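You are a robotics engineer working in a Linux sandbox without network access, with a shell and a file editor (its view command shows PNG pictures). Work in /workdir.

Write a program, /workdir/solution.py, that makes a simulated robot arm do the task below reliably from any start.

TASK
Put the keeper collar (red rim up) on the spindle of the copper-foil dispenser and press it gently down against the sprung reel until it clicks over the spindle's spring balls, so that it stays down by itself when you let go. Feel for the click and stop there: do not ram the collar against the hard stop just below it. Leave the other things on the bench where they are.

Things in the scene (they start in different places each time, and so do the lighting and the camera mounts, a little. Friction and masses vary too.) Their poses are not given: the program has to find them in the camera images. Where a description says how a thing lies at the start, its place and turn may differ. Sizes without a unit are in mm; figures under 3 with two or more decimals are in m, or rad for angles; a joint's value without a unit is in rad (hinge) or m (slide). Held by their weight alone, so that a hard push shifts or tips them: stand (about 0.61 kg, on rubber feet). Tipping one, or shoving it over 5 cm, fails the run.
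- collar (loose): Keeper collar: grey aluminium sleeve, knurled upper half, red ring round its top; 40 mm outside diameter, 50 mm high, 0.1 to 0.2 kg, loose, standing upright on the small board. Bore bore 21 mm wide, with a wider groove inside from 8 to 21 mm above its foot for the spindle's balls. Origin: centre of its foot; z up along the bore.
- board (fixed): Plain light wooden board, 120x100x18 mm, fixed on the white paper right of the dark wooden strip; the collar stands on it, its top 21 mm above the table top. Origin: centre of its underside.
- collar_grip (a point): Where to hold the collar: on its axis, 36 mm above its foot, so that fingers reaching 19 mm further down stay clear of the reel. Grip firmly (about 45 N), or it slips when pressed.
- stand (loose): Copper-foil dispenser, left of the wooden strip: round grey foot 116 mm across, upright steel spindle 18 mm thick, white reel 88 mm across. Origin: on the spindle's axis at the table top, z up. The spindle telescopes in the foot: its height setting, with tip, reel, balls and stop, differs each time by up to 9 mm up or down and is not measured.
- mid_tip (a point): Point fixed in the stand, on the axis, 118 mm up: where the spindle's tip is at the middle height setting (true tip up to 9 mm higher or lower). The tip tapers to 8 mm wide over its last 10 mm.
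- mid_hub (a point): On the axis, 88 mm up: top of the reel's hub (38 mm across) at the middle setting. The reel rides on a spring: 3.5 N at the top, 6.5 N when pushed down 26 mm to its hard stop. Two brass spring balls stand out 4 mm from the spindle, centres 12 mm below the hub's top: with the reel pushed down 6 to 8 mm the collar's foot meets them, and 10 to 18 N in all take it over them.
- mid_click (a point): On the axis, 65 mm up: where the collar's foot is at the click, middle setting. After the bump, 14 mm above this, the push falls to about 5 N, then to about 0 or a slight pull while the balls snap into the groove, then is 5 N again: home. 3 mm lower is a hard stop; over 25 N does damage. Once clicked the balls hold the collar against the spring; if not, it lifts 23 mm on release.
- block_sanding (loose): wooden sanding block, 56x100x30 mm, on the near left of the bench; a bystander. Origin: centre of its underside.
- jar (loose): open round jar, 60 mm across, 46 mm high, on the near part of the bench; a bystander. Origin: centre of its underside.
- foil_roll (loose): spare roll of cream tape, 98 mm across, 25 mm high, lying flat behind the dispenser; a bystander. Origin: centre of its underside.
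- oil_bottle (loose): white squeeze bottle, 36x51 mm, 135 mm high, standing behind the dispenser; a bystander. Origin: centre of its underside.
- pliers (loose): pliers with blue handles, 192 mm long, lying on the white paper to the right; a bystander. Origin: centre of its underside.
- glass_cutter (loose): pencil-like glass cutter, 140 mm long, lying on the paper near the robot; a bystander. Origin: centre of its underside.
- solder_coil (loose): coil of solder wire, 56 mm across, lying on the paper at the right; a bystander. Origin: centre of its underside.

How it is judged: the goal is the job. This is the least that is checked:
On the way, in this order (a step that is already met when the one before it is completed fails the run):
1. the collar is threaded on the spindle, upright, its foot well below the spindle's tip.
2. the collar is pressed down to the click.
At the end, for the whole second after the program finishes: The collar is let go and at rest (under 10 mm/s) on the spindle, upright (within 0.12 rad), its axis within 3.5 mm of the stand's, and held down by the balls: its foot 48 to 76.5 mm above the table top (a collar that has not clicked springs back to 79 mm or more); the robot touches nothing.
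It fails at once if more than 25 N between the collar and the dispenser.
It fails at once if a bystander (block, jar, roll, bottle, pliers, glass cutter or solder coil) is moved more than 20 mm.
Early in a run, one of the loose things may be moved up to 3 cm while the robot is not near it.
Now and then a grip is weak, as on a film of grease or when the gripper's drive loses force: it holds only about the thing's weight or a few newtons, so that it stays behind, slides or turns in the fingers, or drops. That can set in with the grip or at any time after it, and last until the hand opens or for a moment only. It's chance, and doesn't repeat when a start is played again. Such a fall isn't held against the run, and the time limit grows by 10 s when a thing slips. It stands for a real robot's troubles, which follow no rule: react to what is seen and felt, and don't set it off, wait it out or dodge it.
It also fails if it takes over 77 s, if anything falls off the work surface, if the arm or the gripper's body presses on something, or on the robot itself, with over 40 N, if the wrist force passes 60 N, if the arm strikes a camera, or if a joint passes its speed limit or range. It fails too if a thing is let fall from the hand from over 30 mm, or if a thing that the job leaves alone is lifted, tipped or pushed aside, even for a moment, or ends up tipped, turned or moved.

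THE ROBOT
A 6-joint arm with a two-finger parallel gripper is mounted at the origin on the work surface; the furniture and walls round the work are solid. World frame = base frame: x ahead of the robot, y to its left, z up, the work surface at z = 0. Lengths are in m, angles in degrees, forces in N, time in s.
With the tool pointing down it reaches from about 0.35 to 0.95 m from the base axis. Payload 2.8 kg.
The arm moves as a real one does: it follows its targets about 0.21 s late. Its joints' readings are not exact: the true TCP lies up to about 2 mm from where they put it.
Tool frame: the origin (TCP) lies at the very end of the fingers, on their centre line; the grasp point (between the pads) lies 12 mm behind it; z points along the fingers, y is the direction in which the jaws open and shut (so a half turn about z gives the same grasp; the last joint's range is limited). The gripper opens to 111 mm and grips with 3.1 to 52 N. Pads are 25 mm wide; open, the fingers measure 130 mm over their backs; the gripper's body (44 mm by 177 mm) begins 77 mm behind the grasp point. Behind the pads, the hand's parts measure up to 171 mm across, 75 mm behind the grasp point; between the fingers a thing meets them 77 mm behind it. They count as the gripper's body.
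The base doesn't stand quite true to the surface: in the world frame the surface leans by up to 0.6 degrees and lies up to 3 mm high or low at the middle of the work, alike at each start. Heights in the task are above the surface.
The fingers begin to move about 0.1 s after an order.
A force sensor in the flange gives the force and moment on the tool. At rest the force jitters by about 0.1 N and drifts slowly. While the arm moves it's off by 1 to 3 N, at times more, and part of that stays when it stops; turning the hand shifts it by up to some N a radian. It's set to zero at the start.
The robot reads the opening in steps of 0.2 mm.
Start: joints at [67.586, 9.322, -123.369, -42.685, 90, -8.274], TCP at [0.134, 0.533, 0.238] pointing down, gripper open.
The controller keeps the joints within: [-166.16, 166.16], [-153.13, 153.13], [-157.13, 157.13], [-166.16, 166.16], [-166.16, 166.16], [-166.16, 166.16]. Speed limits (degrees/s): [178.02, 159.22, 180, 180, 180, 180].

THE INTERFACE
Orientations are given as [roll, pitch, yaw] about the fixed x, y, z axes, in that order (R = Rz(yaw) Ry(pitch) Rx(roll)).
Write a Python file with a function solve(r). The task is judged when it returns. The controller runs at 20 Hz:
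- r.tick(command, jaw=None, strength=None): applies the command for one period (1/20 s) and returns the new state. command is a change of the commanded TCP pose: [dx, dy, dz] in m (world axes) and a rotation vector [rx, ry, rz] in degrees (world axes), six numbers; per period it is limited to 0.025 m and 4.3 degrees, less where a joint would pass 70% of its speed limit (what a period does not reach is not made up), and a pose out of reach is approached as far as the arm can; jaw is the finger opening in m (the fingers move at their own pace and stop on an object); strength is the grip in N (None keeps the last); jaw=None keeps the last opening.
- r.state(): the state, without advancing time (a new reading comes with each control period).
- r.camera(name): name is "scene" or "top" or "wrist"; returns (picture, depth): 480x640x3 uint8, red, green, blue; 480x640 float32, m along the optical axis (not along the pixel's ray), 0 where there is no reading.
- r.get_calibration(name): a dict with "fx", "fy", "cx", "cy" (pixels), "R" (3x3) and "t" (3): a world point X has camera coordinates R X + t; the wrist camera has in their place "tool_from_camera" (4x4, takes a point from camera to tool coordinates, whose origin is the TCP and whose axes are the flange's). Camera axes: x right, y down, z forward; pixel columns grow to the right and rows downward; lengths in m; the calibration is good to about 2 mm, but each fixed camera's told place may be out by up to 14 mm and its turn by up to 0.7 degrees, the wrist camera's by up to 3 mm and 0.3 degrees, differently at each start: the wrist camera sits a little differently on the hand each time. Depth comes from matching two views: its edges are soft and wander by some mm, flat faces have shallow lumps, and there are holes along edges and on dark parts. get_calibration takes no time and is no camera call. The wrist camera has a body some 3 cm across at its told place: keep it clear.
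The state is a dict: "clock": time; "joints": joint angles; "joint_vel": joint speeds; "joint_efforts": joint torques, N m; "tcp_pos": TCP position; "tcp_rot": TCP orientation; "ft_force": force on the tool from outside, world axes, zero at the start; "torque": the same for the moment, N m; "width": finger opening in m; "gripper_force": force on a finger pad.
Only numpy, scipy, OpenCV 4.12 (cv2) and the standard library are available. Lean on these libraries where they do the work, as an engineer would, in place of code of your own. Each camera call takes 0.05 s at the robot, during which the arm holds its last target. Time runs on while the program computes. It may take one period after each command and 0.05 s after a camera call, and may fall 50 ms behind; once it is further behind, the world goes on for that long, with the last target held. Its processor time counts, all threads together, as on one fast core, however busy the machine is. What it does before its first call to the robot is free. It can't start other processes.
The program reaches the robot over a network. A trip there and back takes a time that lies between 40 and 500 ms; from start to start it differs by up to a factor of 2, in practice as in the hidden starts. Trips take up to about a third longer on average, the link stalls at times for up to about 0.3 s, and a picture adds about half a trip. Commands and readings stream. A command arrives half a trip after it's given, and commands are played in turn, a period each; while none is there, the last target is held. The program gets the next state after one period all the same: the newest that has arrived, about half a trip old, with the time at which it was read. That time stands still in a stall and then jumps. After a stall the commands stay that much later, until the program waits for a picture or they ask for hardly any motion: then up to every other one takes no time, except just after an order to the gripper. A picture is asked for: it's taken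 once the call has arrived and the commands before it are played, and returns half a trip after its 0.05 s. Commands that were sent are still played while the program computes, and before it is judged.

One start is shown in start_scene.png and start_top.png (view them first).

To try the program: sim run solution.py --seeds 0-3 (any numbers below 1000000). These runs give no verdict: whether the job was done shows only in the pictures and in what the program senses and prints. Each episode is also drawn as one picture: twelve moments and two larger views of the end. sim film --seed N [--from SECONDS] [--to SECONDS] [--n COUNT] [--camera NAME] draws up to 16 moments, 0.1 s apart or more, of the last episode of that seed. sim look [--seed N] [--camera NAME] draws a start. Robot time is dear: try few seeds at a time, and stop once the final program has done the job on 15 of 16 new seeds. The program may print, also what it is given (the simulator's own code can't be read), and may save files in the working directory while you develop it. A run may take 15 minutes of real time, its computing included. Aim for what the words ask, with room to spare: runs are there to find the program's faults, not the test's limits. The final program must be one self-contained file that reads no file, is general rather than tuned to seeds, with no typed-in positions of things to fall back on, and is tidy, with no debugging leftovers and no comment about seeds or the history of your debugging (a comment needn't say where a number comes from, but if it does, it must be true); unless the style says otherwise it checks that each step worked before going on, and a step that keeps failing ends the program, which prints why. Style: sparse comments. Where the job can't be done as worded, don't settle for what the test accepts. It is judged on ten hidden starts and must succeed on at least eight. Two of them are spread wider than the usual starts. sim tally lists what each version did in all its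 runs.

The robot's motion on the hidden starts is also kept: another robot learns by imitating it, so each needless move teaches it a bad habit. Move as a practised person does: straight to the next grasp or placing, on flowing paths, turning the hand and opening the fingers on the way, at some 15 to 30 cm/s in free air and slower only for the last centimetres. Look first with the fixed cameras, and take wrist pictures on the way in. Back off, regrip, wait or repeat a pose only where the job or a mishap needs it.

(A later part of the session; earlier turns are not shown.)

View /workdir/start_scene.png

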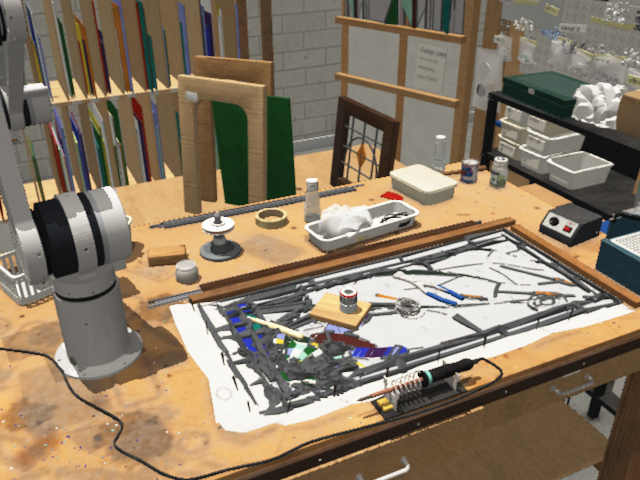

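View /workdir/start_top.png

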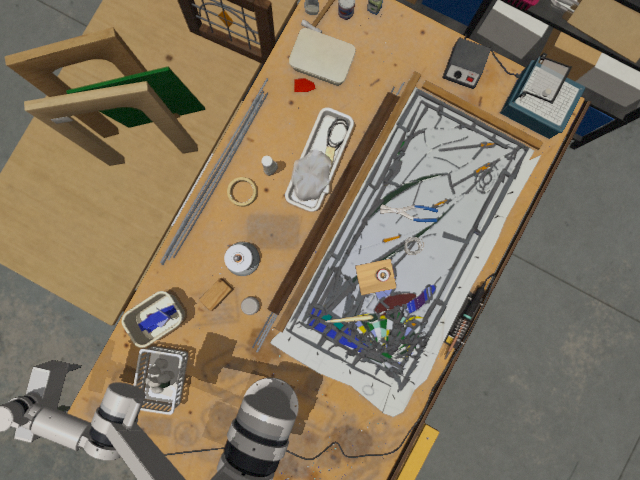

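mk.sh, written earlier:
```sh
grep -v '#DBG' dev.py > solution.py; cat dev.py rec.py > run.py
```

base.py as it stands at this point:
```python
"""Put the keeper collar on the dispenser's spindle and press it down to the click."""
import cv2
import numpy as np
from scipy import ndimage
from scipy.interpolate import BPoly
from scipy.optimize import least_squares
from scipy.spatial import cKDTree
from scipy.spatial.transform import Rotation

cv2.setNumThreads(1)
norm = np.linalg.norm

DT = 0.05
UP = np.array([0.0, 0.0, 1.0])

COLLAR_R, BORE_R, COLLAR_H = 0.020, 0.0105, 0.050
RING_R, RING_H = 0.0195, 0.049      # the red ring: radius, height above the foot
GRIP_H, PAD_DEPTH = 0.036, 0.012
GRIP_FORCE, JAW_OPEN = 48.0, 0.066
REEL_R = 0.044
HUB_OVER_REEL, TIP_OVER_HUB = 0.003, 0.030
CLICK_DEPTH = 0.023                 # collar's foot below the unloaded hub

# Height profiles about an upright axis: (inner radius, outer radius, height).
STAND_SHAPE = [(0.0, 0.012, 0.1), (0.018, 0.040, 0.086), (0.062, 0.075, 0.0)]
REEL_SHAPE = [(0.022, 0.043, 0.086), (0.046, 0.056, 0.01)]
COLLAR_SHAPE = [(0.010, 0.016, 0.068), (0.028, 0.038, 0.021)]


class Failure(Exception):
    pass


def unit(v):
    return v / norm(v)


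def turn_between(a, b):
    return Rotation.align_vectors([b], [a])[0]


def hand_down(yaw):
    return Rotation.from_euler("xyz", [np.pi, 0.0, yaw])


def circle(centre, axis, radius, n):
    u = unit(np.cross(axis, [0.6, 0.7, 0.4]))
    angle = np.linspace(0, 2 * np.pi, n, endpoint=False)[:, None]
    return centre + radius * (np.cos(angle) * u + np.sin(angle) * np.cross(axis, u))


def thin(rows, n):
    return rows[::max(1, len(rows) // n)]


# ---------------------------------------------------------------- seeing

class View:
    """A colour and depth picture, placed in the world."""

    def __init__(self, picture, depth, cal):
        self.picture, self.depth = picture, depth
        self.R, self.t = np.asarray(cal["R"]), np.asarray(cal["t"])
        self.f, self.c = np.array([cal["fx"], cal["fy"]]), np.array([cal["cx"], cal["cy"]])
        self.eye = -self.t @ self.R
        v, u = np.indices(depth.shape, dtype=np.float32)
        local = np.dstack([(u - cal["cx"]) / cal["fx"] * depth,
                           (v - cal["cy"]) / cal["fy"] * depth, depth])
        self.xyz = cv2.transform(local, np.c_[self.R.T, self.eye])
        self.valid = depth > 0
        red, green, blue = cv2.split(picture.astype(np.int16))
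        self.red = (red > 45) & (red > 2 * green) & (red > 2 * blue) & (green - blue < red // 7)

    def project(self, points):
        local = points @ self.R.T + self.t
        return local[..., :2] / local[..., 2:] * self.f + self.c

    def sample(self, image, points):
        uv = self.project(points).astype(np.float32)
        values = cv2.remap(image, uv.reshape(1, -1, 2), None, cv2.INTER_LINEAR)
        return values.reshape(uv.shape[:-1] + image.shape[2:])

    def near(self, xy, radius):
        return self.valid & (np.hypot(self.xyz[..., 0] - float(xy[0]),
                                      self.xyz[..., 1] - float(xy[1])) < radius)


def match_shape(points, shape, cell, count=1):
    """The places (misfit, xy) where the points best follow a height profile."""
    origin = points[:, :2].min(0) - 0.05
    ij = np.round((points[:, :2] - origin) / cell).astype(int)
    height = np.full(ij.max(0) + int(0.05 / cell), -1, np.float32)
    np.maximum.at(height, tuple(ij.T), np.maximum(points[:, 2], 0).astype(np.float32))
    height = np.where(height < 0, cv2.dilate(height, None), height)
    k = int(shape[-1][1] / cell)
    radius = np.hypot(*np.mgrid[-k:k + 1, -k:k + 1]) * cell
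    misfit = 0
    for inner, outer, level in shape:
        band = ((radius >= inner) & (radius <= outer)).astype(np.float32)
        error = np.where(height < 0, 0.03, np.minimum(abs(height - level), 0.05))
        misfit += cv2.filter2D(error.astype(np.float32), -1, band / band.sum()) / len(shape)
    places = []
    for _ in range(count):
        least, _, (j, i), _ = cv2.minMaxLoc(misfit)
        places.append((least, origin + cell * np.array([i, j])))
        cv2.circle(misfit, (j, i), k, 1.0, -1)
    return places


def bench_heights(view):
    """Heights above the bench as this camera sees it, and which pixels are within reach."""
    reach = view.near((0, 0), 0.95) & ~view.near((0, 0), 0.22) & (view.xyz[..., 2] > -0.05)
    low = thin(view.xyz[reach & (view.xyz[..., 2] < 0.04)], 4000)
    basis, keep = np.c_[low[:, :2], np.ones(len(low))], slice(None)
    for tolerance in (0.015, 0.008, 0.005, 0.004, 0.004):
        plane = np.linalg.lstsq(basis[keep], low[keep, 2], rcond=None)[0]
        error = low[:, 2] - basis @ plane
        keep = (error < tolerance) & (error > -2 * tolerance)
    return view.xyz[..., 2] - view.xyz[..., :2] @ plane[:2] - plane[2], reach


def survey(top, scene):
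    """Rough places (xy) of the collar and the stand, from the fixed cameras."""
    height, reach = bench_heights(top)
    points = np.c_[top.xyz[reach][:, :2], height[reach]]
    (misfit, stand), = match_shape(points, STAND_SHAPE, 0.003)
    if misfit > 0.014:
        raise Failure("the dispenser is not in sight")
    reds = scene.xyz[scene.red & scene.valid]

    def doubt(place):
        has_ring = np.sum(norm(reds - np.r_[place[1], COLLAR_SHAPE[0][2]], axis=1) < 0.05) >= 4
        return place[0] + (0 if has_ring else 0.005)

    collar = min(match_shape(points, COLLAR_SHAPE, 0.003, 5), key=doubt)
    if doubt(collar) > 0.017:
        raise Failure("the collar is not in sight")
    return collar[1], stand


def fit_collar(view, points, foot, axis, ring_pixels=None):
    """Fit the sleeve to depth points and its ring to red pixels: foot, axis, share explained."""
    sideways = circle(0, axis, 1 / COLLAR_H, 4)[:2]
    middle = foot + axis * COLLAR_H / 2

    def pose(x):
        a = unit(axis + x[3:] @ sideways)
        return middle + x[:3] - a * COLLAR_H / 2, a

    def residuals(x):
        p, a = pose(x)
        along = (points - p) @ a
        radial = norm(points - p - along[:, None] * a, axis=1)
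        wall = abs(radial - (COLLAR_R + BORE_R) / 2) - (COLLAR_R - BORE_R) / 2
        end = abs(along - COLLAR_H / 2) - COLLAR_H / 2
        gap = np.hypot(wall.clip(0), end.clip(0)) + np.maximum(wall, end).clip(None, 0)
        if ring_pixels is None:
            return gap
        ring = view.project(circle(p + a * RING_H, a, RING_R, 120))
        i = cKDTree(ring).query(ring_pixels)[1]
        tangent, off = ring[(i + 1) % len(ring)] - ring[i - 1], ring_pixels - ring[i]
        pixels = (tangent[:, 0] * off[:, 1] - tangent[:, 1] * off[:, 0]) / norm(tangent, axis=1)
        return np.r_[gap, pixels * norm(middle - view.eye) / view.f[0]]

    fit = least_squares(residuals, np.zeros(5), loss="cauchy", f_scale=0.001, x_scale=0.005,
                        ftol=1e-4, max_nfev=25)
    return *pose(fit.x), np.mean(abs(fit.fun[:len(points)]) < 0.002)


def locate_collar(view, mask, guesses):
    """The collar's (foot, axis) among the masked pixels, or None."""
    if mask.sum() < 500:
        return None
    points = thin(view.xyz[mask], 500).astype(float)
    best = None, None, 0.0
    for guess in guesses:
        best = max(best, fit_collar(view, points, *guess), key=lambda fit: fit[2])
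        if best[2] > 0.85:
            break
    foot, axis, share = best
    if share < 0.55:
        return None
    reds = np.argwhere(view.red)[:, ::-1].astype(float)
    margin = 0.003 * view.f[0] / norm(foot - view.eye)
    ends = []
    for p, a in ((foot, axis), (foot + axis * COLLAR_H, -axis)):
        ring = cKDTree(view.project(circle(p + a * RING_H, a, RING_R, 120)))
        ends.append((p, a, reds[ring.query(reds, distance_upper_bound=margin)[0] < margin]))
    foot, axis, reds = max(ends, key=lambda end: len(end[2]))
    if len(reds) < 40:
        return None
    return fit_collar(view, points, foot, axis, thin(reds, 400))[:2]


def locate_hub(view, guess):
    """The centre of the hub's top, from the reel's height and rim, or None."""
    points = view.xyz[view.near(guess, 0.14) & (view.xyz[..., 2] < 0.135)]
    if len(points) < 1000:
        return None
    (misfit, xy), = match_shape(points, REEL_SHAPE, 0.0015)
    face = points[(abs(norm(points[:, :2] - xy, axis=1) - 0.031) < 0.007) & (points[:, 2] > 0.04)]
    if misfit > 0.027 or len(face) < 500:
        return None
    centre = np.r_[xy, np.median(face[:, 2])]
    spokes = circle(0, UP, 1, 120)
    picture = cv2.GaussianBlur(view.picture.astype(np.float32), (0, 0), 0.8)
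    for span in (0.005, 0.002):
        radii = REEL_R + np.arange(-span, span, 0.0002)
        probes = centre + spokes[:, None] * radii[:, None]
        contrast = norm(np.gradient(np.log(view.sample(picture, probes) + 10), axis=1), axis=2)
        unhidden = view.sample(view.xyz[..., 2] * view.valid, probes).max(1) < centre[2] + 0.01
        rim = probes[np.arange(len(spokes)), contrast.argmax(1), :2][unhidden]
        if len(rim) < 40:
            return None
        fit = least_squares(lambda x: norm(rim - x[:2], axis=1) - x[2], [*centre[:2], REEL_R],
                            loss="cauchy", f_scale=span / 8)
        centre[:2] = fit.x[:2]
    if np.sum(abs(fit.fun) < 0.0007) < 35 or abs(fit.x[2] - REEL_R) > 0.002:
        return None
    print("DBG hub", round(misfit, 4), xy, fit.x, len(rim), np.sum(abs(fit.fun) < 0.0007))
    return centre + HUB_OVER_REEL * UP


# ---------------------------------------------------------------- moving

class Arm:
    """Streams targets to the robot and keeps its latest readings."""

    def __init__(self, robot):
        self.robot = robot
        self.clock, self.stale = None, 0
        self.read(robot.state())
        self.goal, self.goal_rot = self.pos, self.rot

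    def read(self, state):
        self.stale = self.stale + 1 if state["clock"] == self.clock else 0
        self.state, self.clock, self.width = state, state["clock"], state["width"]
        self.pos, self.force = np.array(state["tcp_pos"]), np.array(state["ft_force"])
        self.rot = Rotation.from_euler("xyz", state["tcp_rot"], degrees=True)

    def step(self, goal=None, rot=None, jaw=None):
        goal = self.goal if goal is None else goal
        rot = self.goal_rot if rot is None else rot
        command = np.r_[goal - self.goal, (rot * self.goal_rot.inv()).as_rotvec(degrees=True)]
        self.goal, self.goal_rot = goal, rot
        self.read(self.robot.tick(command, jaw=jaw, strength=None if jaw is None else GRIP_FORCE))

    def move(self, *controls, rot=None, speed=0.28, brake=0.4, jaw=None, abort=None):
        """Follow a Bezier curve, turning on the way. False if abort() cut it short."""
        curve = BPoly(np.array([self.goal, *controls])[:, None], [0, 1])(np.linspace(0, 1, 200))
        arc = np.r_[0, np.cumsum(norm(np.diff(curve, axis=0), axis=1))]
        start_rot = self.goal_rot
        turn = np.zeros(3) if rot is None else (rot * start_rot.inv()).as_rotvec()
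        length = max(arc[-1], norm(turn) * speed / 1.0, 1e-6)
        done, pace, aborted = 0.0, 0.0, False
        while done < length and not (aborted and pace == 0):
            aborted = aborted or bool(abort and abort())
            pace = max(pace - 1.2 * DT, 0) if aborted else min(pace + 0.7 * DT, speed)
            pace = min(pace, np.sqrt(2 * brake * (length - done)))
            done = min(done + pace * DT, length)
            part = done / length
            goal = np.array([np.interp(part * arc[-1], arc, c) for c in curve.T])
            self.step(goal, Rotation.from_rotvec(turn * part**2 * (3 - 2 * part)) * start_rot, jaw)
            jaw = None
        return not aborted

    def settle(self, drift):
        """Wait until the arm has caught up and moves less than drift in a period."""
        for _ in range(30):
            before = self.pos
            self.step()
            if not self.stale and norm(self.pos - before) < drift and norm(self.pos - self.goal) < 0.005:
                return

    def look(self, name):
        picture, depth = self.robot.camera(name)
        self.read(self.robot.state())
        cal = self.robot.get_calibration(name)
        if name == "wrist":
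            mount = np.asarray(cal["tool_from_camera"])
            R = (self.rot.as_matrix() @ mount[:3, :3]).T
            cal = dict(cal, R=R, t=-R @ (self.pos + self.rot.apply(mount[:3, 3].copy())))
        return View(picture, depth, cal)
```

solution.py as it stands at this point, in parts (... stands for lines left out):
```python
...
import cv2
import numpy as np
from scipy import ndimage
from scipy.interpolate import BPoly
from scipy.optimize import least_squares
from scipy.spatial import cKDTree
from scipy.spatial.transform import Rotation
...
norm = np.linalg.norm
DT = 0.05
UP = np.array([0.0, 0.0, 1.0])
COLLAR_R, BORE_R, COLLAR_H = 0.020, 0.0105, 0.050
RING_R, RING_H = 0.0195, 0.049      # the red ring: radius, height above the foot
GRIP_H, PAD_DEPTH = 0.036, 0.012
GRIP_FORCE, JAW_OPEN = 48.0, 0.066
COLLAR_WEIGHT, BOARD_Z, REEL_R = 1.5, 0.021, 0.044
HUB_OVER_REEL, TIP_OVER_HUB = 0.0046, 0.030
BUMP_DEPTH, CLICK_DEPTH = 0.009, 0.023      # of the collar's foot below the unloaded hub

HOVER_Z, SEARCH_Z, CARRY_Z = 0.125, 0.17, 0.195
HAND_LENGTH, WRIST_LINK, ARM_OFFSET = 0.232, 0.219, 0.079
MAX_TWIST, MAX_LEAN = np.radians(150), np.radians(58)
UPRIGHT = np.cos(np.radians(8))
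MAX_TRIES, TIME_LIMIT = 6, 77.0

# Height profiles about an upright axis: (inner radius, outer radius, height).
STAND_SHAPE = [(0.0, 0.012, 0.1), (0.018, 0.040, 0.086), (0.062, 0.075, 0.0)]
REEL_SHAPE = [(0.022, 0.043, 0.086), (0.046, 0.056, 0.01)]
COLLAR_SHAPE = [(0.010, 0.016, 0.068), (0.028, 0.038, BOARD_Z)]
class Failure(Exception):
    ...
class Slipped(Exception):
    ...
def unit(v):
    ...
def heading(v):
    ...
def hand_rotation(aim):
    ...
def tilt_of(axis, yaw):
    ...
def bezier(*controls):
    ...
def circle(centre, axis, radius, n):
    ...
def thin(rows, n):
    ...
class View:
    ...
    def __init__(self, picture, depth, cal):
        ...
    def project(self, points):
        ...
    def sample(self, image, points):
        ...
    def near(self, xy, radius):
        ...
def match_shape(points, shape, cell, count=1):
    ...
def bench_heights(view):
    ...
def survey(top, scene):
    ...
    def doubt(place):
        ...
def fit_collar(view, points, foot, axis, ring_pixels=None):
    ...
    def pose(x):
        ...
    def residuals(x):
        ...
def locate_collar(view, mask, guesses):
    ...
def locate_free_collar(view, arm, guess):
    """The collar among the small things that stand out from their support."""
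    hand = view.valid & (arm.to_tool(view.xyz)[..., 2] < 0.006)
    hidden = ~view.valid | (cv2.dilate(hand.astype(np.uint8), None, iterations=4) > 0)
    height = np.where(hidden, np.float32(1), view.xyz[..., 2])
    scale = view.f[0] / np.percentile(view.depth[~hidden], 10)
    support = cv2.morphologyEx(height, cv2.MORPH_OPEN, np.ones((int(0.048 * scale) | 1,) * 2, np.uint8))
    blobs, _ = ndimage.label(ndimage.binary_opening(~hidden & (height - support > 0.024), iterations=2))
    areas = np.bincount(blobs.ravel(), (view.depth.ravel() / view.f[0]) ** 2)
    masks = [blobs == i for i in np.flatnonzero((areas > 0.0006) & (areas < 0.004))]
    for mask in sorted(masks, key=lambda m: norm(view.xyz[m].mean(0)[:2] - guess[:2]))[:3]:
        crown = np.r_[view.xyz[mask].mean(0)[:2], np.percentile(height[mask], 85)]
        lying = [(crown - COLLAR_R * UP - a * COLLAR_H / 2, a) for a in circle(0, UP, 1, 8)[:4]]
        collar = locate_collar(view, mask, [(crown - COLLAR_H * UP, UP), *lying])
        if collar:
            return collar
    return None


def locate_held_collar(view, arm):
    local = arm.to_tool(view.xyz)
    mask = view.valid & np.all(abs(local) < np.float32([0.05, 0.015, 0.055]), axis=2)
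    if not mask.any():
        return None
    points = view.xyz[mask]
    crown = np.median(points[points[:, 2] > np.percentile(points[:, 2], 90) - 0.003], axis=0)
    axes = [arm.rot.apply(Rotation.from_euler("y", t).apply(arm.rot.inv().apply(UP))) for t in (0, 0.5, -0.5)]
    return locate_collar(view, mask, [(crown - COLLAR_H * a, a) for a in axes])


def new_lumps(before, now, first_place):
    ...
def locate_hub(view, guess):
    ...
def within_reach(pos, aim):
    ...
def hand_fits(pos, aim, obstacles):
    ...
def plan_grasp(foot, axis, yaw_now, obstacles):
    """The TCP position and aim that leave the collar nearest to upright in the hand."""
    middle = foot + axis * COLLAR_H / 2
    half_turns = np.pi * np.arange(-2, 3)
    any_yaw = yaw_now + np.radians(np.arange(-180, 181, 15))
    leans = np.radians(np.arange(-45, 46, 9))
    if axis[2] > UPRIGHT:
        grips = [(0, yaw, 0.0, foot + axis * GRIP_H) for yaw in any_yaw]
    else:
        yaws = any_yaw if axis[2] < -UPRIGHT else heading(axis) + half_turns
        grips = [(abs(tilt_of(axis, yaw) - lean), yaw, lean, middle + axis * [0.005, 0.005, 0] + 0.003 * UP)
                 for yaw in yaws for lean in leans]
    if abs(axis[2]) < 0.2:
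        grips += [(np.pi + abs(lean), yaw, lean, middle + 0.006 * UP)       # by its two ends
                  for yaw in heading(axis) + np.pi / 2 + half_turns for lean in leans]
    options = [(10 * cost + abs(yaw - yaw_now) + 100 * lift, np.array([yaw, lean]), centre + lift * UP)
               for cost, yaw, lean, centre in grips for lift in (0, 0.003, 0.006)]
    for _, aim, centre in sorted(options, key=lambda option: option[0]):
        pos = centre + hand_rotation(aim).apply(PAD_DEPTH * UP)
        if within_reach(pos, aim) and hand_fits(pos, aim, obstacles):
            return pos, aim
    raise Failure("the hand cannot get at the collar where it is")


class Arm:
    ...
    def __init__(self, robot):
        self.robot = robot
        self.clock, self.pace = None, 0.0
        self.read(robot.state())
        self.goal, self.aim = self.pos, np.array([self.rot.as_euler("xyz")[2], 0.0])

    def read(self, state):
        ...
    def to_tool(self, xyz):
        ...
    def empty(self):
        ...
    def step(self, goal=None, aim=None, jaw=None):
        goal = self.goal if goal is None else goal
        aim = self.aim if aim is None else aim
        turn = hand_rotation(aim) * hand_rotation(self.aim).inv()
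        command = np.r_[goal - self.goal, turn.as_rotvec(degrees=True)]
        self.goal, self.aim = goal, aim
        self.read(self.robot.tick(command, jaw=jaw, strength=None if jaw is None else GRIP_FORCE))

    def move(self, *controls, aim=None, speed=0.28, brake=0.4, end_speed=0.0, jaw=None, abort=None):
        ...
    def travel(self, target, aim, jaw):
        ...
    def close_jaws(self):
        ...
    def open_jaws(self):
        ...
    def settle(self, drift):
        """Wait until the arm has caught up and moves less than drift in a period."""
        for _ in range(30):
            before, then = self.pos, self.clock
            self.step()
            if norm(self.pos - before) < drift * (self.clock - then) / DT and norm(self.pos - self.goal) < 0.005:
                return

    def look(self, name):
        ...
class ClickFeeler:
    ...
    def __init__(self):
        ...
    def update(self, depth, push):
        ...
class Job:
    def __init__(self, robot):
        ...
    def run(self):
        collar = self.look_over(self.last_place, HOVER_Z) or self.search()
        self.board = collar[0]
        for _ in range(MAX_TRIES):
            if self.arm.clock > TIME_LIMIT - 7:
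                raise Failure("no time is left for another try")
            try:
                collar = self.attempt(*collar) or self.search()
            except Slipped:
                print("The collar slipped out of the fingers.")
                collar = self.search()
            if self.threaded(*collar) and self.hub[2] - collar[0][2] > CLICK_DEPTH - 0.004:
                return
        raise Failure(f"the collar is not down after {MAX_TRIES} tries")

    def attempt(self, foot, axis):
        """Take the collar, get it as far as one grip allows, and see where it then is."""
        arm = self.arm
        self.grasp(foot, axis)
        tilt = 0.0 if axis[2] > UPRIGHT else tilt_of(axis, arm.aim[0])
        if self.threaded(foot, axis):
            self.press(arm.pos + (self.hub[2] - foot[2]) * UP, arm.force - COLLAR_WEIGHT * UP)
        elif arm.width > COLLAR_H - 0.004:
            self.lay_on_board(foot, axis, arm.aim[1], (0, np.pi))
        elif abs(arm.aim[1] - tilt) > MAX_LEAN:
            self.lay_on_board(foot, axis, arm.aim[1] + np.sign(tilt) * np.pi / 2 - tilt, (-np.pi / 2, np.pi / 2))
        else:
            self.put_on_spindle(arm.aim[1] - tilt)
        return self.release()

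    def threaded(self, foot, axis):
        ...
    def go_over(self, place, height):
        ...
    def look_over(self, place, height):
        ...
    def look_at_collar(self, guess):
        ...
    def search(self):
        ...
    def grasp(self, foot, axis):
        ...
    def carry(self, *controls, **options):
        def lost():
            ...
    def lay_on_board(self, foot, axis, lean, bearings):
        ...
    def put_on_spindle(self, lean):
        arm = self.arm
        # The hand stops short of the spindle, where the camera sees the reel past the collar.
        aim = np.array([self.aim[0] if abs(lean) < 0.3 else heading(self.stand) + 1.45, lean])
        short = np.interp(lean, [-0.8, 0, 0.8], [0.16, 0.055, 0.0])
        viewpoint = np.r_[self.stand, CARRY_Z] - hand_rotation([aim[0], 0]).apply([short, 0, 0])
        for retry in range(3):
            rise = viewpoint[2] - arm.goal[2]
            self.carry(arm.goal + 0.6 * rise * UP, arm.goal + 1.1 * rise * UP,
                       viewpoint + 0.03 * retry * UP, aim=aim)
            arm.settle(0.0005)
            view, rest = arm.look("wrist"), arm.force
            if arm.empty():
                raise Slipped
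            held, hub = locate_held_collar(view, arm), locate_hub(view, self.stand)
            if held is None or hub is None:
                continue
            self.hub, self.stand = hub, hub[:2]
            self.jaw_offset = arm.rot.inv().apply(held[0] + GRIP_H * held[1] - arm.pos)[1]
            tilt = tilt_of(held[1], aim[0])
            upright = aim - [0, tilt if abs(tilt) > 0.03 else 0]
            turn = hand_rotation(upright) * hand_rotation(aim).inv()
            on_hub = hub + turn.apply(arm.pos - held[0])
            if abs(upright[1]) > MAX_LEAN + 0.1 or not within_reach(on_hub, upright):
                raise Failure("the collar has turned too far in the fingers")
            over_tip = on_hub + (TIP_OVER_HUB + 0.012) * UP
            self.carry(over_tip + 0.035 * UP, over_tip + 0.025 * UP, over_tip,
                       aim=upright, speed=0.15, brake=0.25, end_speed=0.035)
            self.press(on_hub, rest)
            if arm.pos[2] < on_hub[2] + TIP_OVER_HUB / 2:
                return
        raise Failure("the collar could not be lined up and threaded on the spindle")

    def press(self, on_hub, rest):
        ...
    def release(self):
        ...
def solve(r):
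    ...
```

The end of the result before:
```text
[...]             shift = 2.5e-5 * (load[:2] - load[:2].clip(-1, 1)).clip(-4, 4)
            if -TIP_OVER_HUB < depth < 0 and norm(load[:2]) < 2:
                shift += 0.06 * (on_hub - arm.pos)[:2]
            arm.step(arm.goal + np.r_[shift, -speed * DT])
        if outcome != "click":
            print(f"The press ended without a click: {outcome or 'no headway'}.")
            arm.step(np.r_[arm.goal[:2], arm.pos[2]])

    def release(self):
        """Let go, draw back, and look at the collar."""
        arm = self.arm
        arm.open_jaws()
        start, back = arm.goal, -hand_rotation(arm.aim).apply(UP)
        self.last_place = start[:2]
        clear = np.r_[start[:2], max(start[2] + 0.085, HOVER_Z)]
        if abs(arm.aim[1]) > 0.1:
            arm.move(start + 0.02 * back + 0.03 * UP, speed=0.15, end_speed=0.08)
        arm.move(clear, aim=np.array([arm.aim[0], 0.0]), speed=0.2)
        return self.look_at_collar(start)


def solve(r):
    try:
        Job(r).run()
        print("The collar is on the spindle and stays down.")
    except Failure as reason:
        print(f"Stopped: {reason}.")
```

```bash
cd /workdir; python3 - <<'E'
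s=open('dev.py').read()
def rep(a,b):
    global s
    assert s.count(a)==1,a;s=s.replace(a,b)
rep("grips = [(0, yaw, 0.0, foot + axis * GRIP_H) for yaw in any_yaw]","grips = [(abs(lean), yaw, lean, foot + axis * GRIP_H) for yaw in any_yaw for lean in leans]")
rep('''        grips = [(abs(tilt_of(axis, yaw) - lean), yaw, lean, middle + axis * [0.005, 0.005, 0] + 0.003 * UP)
                 for yaw in yaws for lean in leans]''','''        centre = middle + np.r_[0.005 * axis[:2], 0.003]
        grips = [(abs(tilt_of(axis, yaw) - lean), yaw, lean, centre) for yaw in yaws for lean in leans]''')
rep('''        self.goal, self.aim = self.pos, np.array([self.rot.as_euler("xyz")[2], 0.0])''','''        self.goal, self.goal_rot = self.pos, self.rot
        self.aim = np.array([self.rot.as_euler("xyz")[2], 0.0])''')
rep('''        turn = hand_rotation(aim) * hand_rotation(self.aim).inv()
        command = np.r_[goal - self.goal, turn.as_rotvec(degrees=True)]
        self.goal, self.aim = goal, aim
''','''        rot = hand_rotation(aim)
        command = np.r_[goal - self.goal, (rot * self.goal_rot.inv()).as_rotvec(degrees=True)]
        self.goal, self.goal_rot, self.aim = goal, rot, aim
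''')
rep('''            if norm(self.pos - before) < drift * (self.clock - then) / DT and norm(self.pos - self.goal) < 0.005:
                return
''','''            slow = norm(self.pos - before) < drift * (self.clock - then) / DT
            if slow and norm(self.pos - self.goal) < 0.005:
                return
        self.goal, self.goal_rot = self.pos, self.rot       # the controller cut some commands short
''')
rep('''    axes = [arm.rot.apply(Rotation.from_euler("y", t).apply(arm.rot.inv().apply(UP))) for t in (0, 0.5, -0.5)]''',
'''    axes = [-hand_rotation((arm.aim[0], tilt)).apply(UP) for tilt in (0, 0.5, -0.5)]''')
rep(" or not within_reach(on_hub, upright):",":")
rep('''            self.lay_on_board(foot, axis, arm.aim[1] + np.sign(tilt) * np.pi / 2 - tilt, (-np.pi / 2, np.pi / 2))''',
'''            level = arm.aim[1] - tilt + np.sign(tilt) * np.pi / 2
            self.lay_on_board(foot, axis, level, (-np.pi / 2, np.pi / 2))''')
rep('''    scale = view.f[0] / np.percentile(view.depth[~hidden], 10)
    support = cv2.morphologyEx(height, cv2.MORPH_OPEN, np.ones((int(0.048 * scale) | 1,) * 2, np.uint8))
''','''    side = int(0.048 * view.f[0] / np.percentile(view.depth[~hidden], 10)) | 1
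    support = cv2.morphologyEx(height, cv2.MORPH_OPEN, np.ones((side, side), np.uint8))
''')
rep("0.125, 0.17, 0.195","0.125, 0.17, 0.195     # TCP heights for wrist pictures")
open('dev.py','w').write(s)
E
sh mk.sh; (cat run.py fault.py; echo "FAULTS={'16357':('drop',.22),'17312':('drop',.15),'20280':('drop',.3)}") > inj.py
for s in 2 5 7; do sim run inj.py --seeds $s; done > o.txt; grep -v '^    P ' o.txt
```

```text
seed 2: ran (38.77 s, 0.54 s of it while the program computed)
  peaks (forces smoothed over 0.04 s; joint_speed as a share of its limit): {'wrist_N': 13.21, 'joint_speed': 0.39}
  printed:
    FAULT ('drop', 0.22)
    collar [ 0.4019 -0.4491  0.0228] [-0.0081  0.0058  1.    ] 0.96 [533, 103] 4691
    grasp 5.3583 [ 0.4017 -0.4488  0.0467] [65.1428  0.    ]
    The collar slipped out of the fingers.
    lumps [(np.False_, array([0.6926, 0.1247], dtype=float32)), (np.True_, array([ 0.5145, -0.0496], dtype=float32)), (np.True_, array([ 0.4985, -0.0303], dtype=float32))]
    collar [0.6156 0.0231 0.02  ] [-0.6739  0.7388 -0.0044] 0.99 [417, 0] 4914
    collar [0.6169 0.0242 0.0209] [-0.6594  0.7517 -0.0144] 0.98 [373, 0] 4013
    grasp 12.075 [0.601  0.0423 0.0146] [41.1101  0.    ]
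    collar [ 0.3824 -0.464   0.0434] [ 0.7512  0.6601 -0.0016] 1.0 [0, 549] 6314
    collar [ 0.3836 -0.4643  0.0441] [ 0.7455  0.6665 -0.0018] 0.99 [0, 545] 6380
    grasp 21.3833 [ 0.3987 -0.4507  0.0386] [41.5872 45.    ]
    collar [ 0.6595 -0.0723  0.1736] [0.0001 0.0167 0.9999] 0.95 [890, 142] 11248
    hub 0.0151 [0.6597 0.0923] [0.6591 0.0907 0.0801] 120 116
    held 28.8917 [-0.0005  0.0059  0.0222] [-0.005   0.0179  0.9998] [0.6587 0.0966 0.1069]
    outcome click 35.15 depth 23.2 peak 14.1 at 9.1 dip -1.7 level 7.2
    collar [0.6588 0.0912 0.064 ] [-0.0117  0.0013  0.9999] 0.82 [546, 101] 5343
    final [-0.0001  0.0011 -0.0209] [-0.01   -0.0003  0.9999]
    The collar is on the spindle and stays down.
    tag 16357
    weak 17 [(8.66, 0.0), (8.71, 0.0), (8.76, 0.0), (8.81, 0.0), (8.87, 0.0), (8.92, 0.0)]
seed 2 drawn, picture: /workdir/pics/film_32_2.png
1 run
seed 5: ran (27.47 s, 0.33 s of it while the program computed)
  peaks (forces smoothed over 0.04 s; joint_speed as a share of its limit): {'wrist_N': 12.95, 'joint_speed': 0.44}
  printed:
    FAULT ('drop', 0.15)
    collar [ 0.508  -0.45    0.0241] [-0.0065  0.0083  0.9999] 0.97 [538, 114] 4695
    grasp 5.6083 [ 0.5075 -0.4495  0.048 ] [80.5947  0.    ]
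    The collar slipped out of the fingers.
    lumps [(np.False_, array([0.5328, 0.0647], dtype=float32)), (np.True_, array([ 0.481 , -0.2917], dtype=float32)), (np.False_, array([0.5286, 0.0641], dtype=float32)), (np.False_, array([0.5397, 0.0524], dtype=float32)), (np.True_, array([ 0.4763, -0.2909], dtype=float32))]
    collar [ 0.5077 -0.2799  0.024 ] [-0.8764 -0.4816  0.0003] 0.99 [167, 0] 3907
    collar [ 0.5076 -0.2802  0.024 ] [-0.8886 -0.4586 -0.003 ] 0.99 [208, 0] 3934
    grasp 11.4833 [ 0.4892 -0.2898  0.0245] [ 27.2243 -45.    ]
    collar [0.586  0.0365 0.1742] [-0.0053 -0.0096  0.9999] 0.98 [1073, 0] 12676
    hub 0.0199 [0.5545 0.0491] [0.5539 0.0479 0.0795] 120 112
    held 18.4 [-0.0005 -0.0005  0.0218] [-0.0033 -0.0014  1.    ] [0.5534 0.0474 0.1059]
    outcome click 23.825 depth 23.7 peak 14.0 at 9.5 dip -1.4 level 7.0
    collar [0.5529 0.0484 0.062 ] [-0.0097  0.0046  0.9999] 0.81 [496, 108] 5459
    final [-0.0008  0.0012 -0.0223] [-0.0141 -0.0069  0.9999]
    The collar is on the spindle and stays down.
    tag 17312
    weak 20 [(8.61, 0.0), (8.66, 0.0), (8.71, 0.0), (8.76, 0.0), (8.81, 0.0), (8.86, 0.0)]
seed 5 drawn, picture: /workdir/pics/film_33_5.png
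1 run
seed 7: ran (13.49 s, 0.21 s of it while the program computed)
  peaks (forces smoothed over 0.04 s; joint_speed as a share of its limit): {'wrist_N': 8.98, 'joint_speed': 0.23}
  printed:
    FAULT ('drop', 0.3)
    collar [ 0.4603 -0.4026  0.0238] [0.0022 0.0095 1.    ] 0.97 [589, 119] 4757
    grasp 5.3833 [ 0.4603 -0.4022  0.0477] [85.7858  0.    ]
    The collar slipped out of the fingers.
    lumps [(np.True_, array([ 0.3805, -0.0073], dtype=float32)), (np.False_, array([0.3331, 0.0713], dtype=float32)), (np.False_, array([0.3065, 0.0605], dtype=float32)), (np.True_, array([ 0.352 , -0.0066], dtype=float32))]
    collar [ 0.3489 -0.0237  0.029 ] [ 0.7085  0.669  -0.2247] 0.98 [0, 364] 4117
    collar [ 0.3491 -0.023   0.0291] [ 0.7079  0.6682 -0.2288] 0.99 [0, 379] 4225
    Stopped: the hand cannot get at the collar where it is.
    tag 20280
    weak 16 [(8.79, 24.7), (9.15, 0.0), (9.19, 0.0), (9.24, 0.0), (9.3, 0.0), (9.82, 0.0)]
seed 7 drawn, picture: /workdir/pics/film_34_7.png
1 run
```

```bash
cd /workdir; sed -i 's/> CLICK_DEPTH - 0.004:/> CLICK_DEPTH - 0.005:/' dev.py; sh mk.sh; grep -c DBG solution.py; sim run solution.py --seeds 100-107
```

View /workdir/pics/film_34_7.png

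```text
0
seed 100: ran (17.71 s, 0.27 s of it while the program computed)
  peaks (forces smoothed over 0.04 s; joint_speed as a share of its limit): {'wrist_N': 12.58, 'joint_speed': 0.27}
  printed:
    The collar is on the spindle and stays down.
seed 101: ran (17.56 s, 0.27 s of it while the program computed)
  peaks (forces smoothed over 0.04 s; joint_speed as a share of its limit): {'wrist_N': 13.63, 'joint_speed': 0.22}
  printed:
    The collar is on the spindle and stays down.
seed 102: ran (18.03 s, 0.23 s of it while the program computed)
  peaks (forces smoothed over 0.04 s; joint_speed as a share of its limit): {'wrist_N': 14.17, 'joint_speed': 0.22}
  printed:
    The collar is on the spindle and stays down.
seed 103: ran (18.13 s, 0.19 s of it while the program computed)
  peaks (forces smoothed over 0.04 s; joint_speed as a share of its limit): {'wrist_N': 13.88, 'joint_speed': 0.22}
  printed:
    The collar is on the spindle and stays down.
seed 104: ran (17.25 s, 0.23 s of it while the program computed)
  peaks (forces smoothed over 0.04 s; joint_speed as a share of its limit): {'wrist_N': 12.77, 'joint_speed': 0.24}
  printed:
    The collar is on the spindle and stays down.
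seed 105: ran (18.37 s, 0.21 s of it while the program computed)
  peaks (forces smoothed over 0.04 s; joint_speed as a share of its limit): {'wrist_N': 13.89, 'joint_speed': 0.21}
  printed:
    The collar is on the spindle and stays down.
seed 106: ran (17.61 s, 0.22 s of it while the program computed)
  peaks (forces smoothed over 0.04 s; joint_speed as a share of its limit): {'wrist_N': 13.62, 'joint_speed': 0.24}
  printed:
    The collar is on the spindle and stays down.
seed 107: ran (16.98 s, 0.2 s of it while the program computed)
  peaks (forces smoothed over 0.04 s; joint_speed as a share of its limit): {'wrist_N': 13.81, 'joint_speed': 0.29}
  printed:
    The collar is on the spindle and stays down.
seed 100 drawn, picture: /workdir/pics/film_42_100.png
seed 101 drawn, picture: /workdir/pics/film_42_101.png
seed 102 drawn, picture: /workdir/pics/film_42_102.png
seed 103 drawn, picture: /workdir/pics/film_42_103.png
seed 104 drawn, picture: /workdir/pics/film_42_104.png
seed 105 drawn, picture: /workdir/pics/film_42_105.png
seed 106 drawn, picture: /workdir/pics/film_42_106.png
seed 107 drawn, picture: /workdir/pics/film_42_107.png
8 run
```

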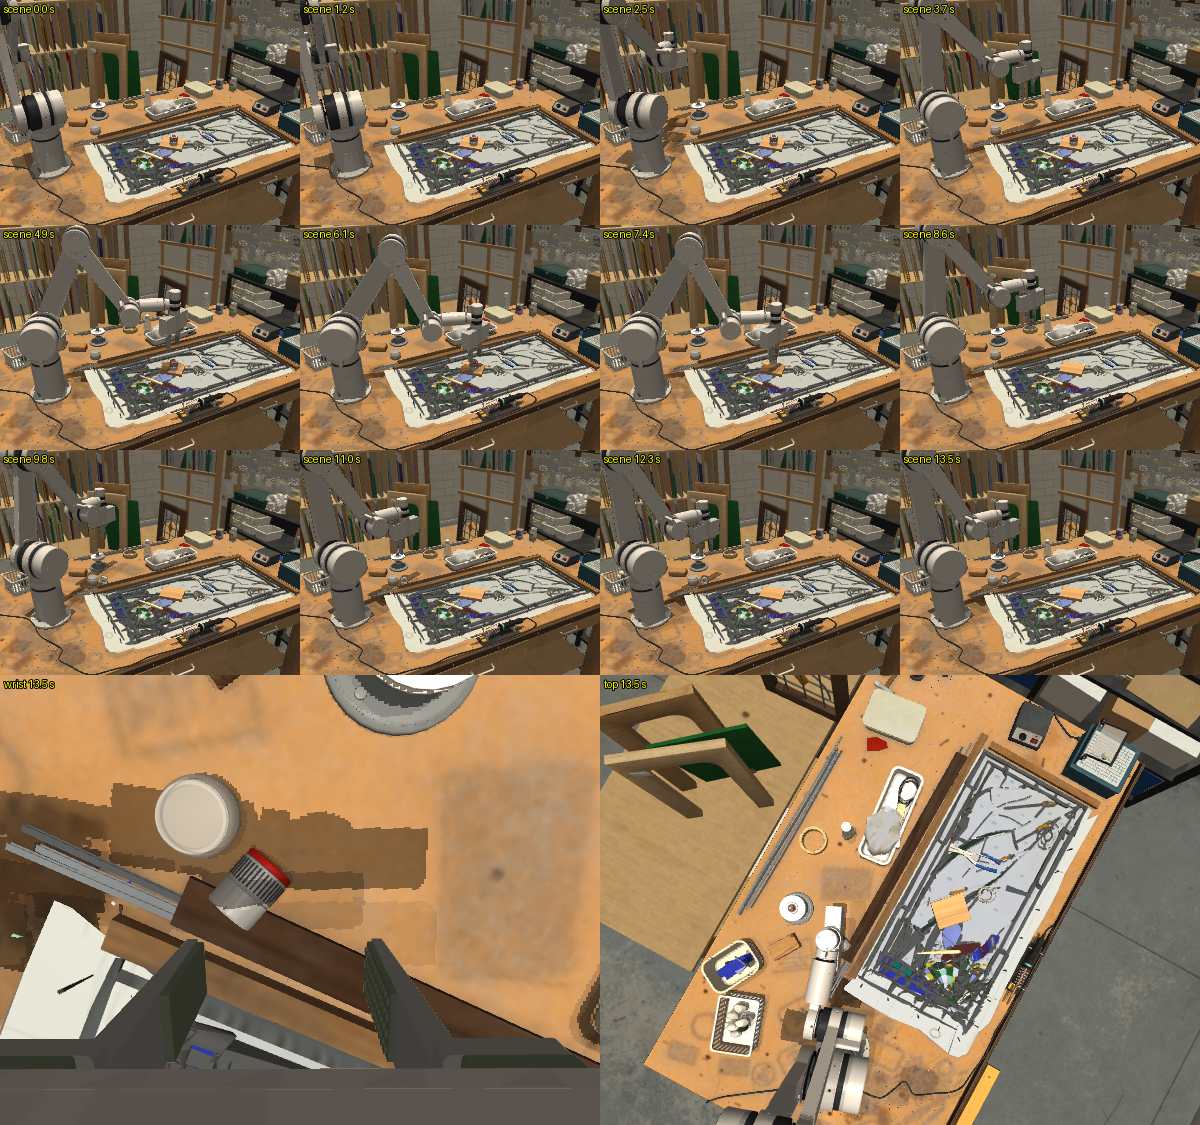

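```bash
cd /workdir; sim run solution.py --seeds 108-115 | grep -v drawn; python3 - <<'E'
import cv2,glob,numpy as np
L=[cv2.resize(cv2.imread(glob.glob(f'pics/film_*_{s}.png')[0])[675:],None,fx=.5,fy=.5,interpolation=cv2.INTER_AREA) for s in range(100,116)]
L+=[L[0]*0]*2
cv2.imwrite('a.png',np.vstack([np.hstack(L[i:i+3]) for i in range(0,18,3)]))
E
sim tally
```

View /workdir/a.png

```text
seed 108: ran (17.75 s, 0.27 s of it while the program computed)
  peaks (forces smoothed over 0.04 s; joint_speed as a share of its limit): {'wrist_N': 12.85, 'joint_speed': 0.23}
  printed:
    The collar is on the spindle and stays down.
seed 109: ran (18.1 s, 0.28 s of it while the program computed)
  peaks (forces smoothed over 0.04 s; joint_speed as a share of its limit): {'wrist_N': 13.34, 'joint_speed': 0.29}
  printed:
    The collar is on the spindle and stays down.
seed 110: ran (17.41 s, 0.23 s of it while the program computed)
  peaks (forces smoothed over 0.04 s; joint_speed as a share of its limit): {'wrist_N': 13.13, 'joint_speed': 0.23}
  printed:
    The collar is on the spindle and stays down.
seed 111: ran (18.11 s, 0.29 s of it while the program computed)
  peaks (forces smoothed over 0.04 s; joint_speed as a share of its limit): {'wrist_N': 13.72, 'joint_speed': 0.23}
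  printed:
    The collar is on the spindle and stays down.
seed 112: ran (17.22 s, 0.28 s of it while the program computed)
  peaks (forces smoothed over 0.04 s; joint_speed as a share of its limit): {'wrist_N': 12.76, 'joint_speed': 0.26}
  printed:
    The collar is on the spindle and stays down.
seed 113: ran (17.86 s, 0.22 s of it while the program computed)
  peaks (forces smoothed over 0.04 s; joint_speed as a share of its limit): {'wrist_N': 16.14, 'joint_speed': 0.25}
  printed:
    The collar is on the spindle and stays down.
seed 114: ran (16.7 s, 0.23 s of it while the program computed)
  peaks (forces smoothed over 0.04 s; joint_speed as a share of its limit): {'wrist_N': 12.81, 'joint_speed': 0.33}
  printed:
    The collar is on the spindle and stays down.
seed 115: ran (18.14 s, 0.22 s of it while the program computed)
  peaks (forces smoothed over 0.04 s; joint_speed as a share of its limit): {'wrist_N': 13.46, 'joint_speed': 0.22}
  printed:
    The collar is on the spindle and stays down.
8 run
version 1, grab.py: 6 runs, on seeds 0-5; peak wrist force 0 N, highest fall 0 mm, largest shift of a thing to be left alone 0 mm
version 2, ex.py: 2 runs, on seeds 0-1; peak wrist force 2 N, highest fall 0 mm, largest shift of a thing to be left alone 0 mm
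version 3, ex.py: 1 runs, on seeds 2; peak wrist force 30 N, highest fall 0 mm, largest shift of a thing to be left alone 0 mm
version 4, run.py: 4 runs, on seeds 0-3; peak wrist force 14 N, highest fall 0 mm, largest shift of a thing to be left alone 0 mm
version 5, run.py: 8 runs, on seeds 4-11; peak wrist force 15 N, highest fall 0 mm, largest shift of a thing to be left alone 0 mm
version 6, inj.py: 5 runs, on seeds 0-4; peak wrist force 62 N, highest fall 130 mm, largest shift of a thing to be left alone 102 mm
version 7, inj.py: 5 runs, on seeds 0-4; peak wrist force 14 N, highest fall 104 mm, largest shift of a thing to be left alone 4 mm
version 8, inj.py: 3 runs, on seeds 2,5,7; peak wrist force 13 N, highest fall 143 mm, largest shift of a thing to be left alone 14 mm
version 9, solution.py as it stands: 16 runs, on seeds 100-115; peak wrist force 16 N, highest fall 0 mm, largest shift of a thing to be left alone 0 mm
```

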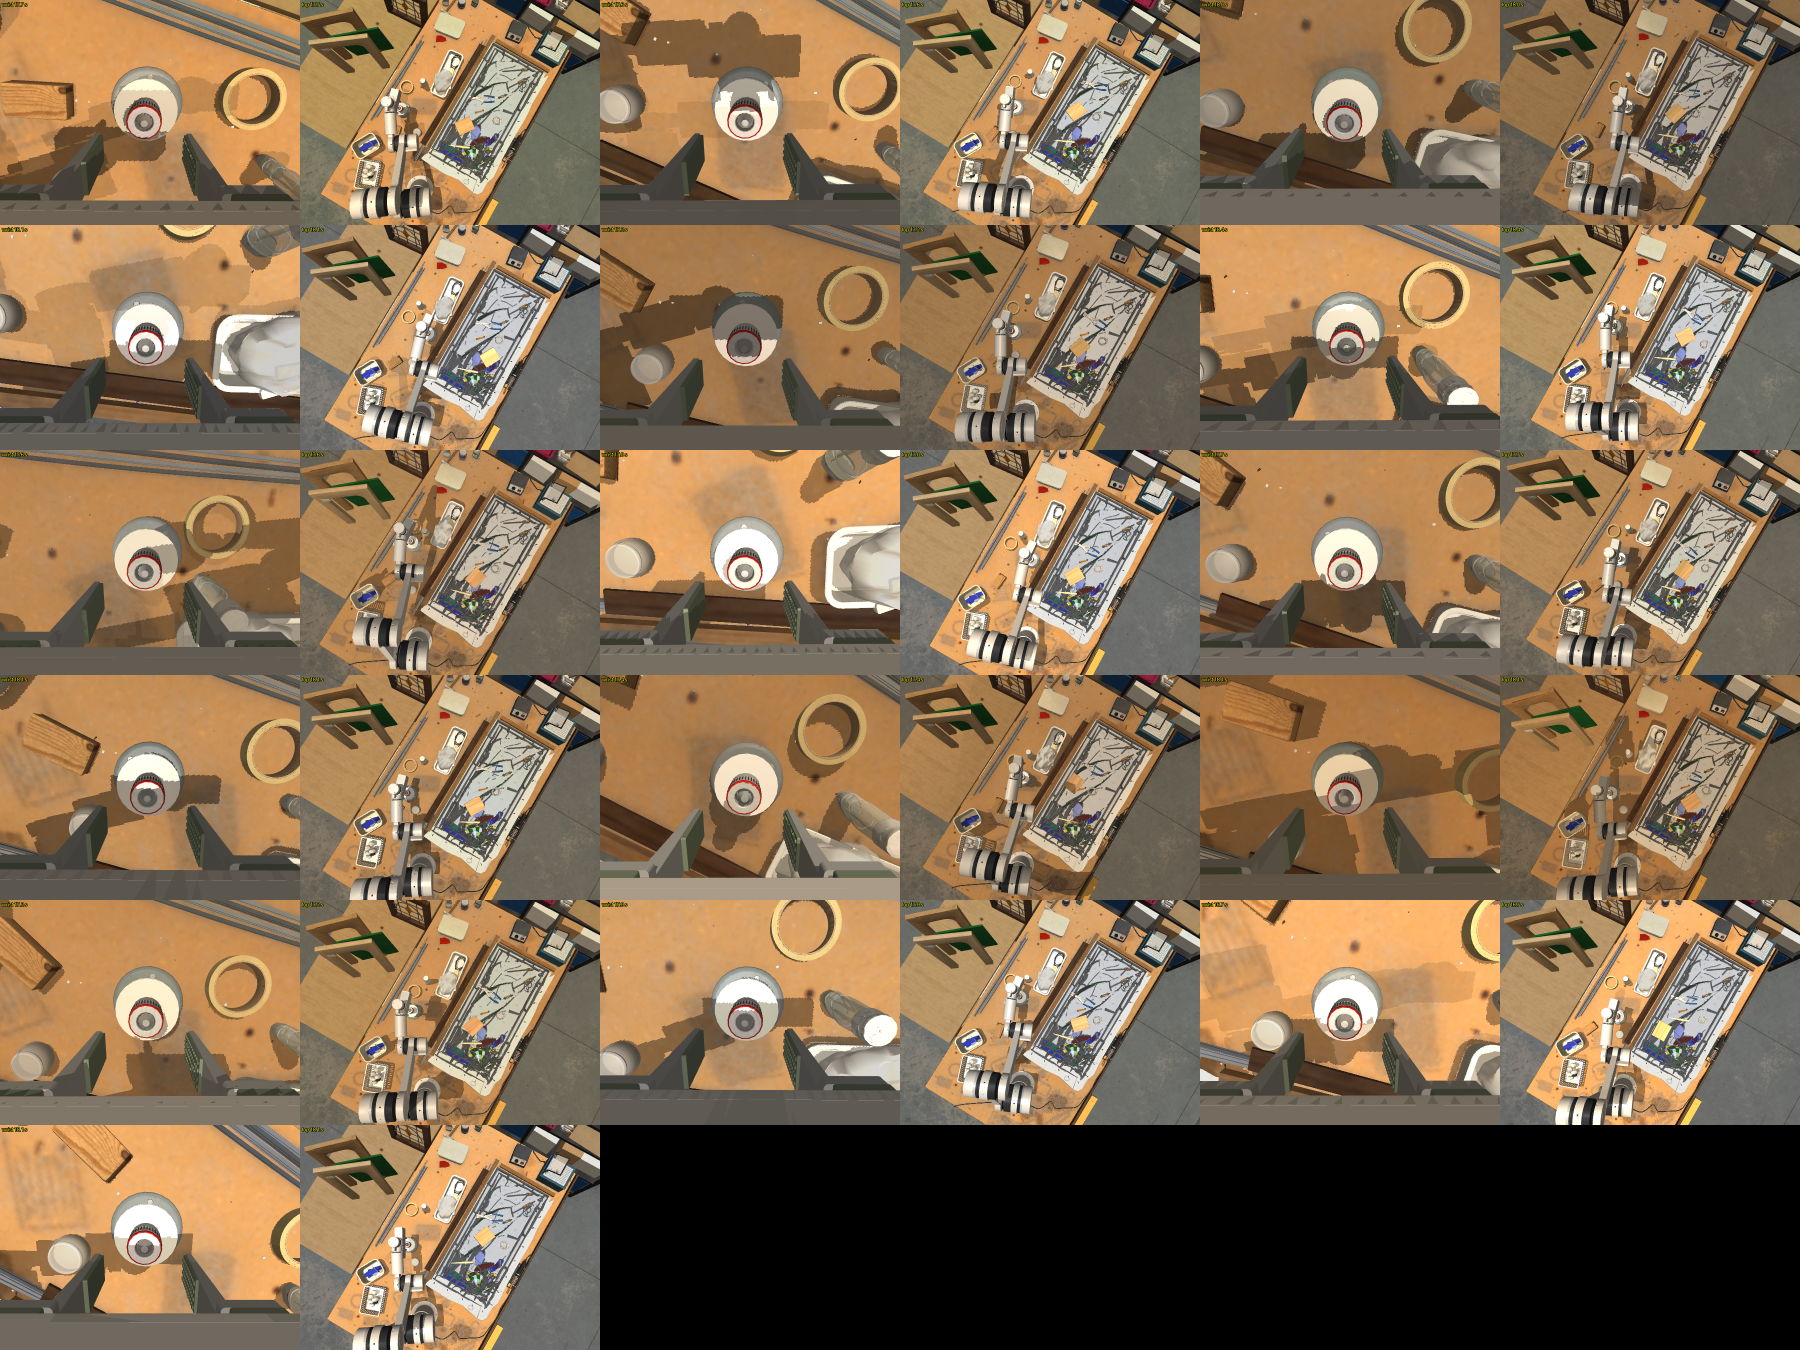

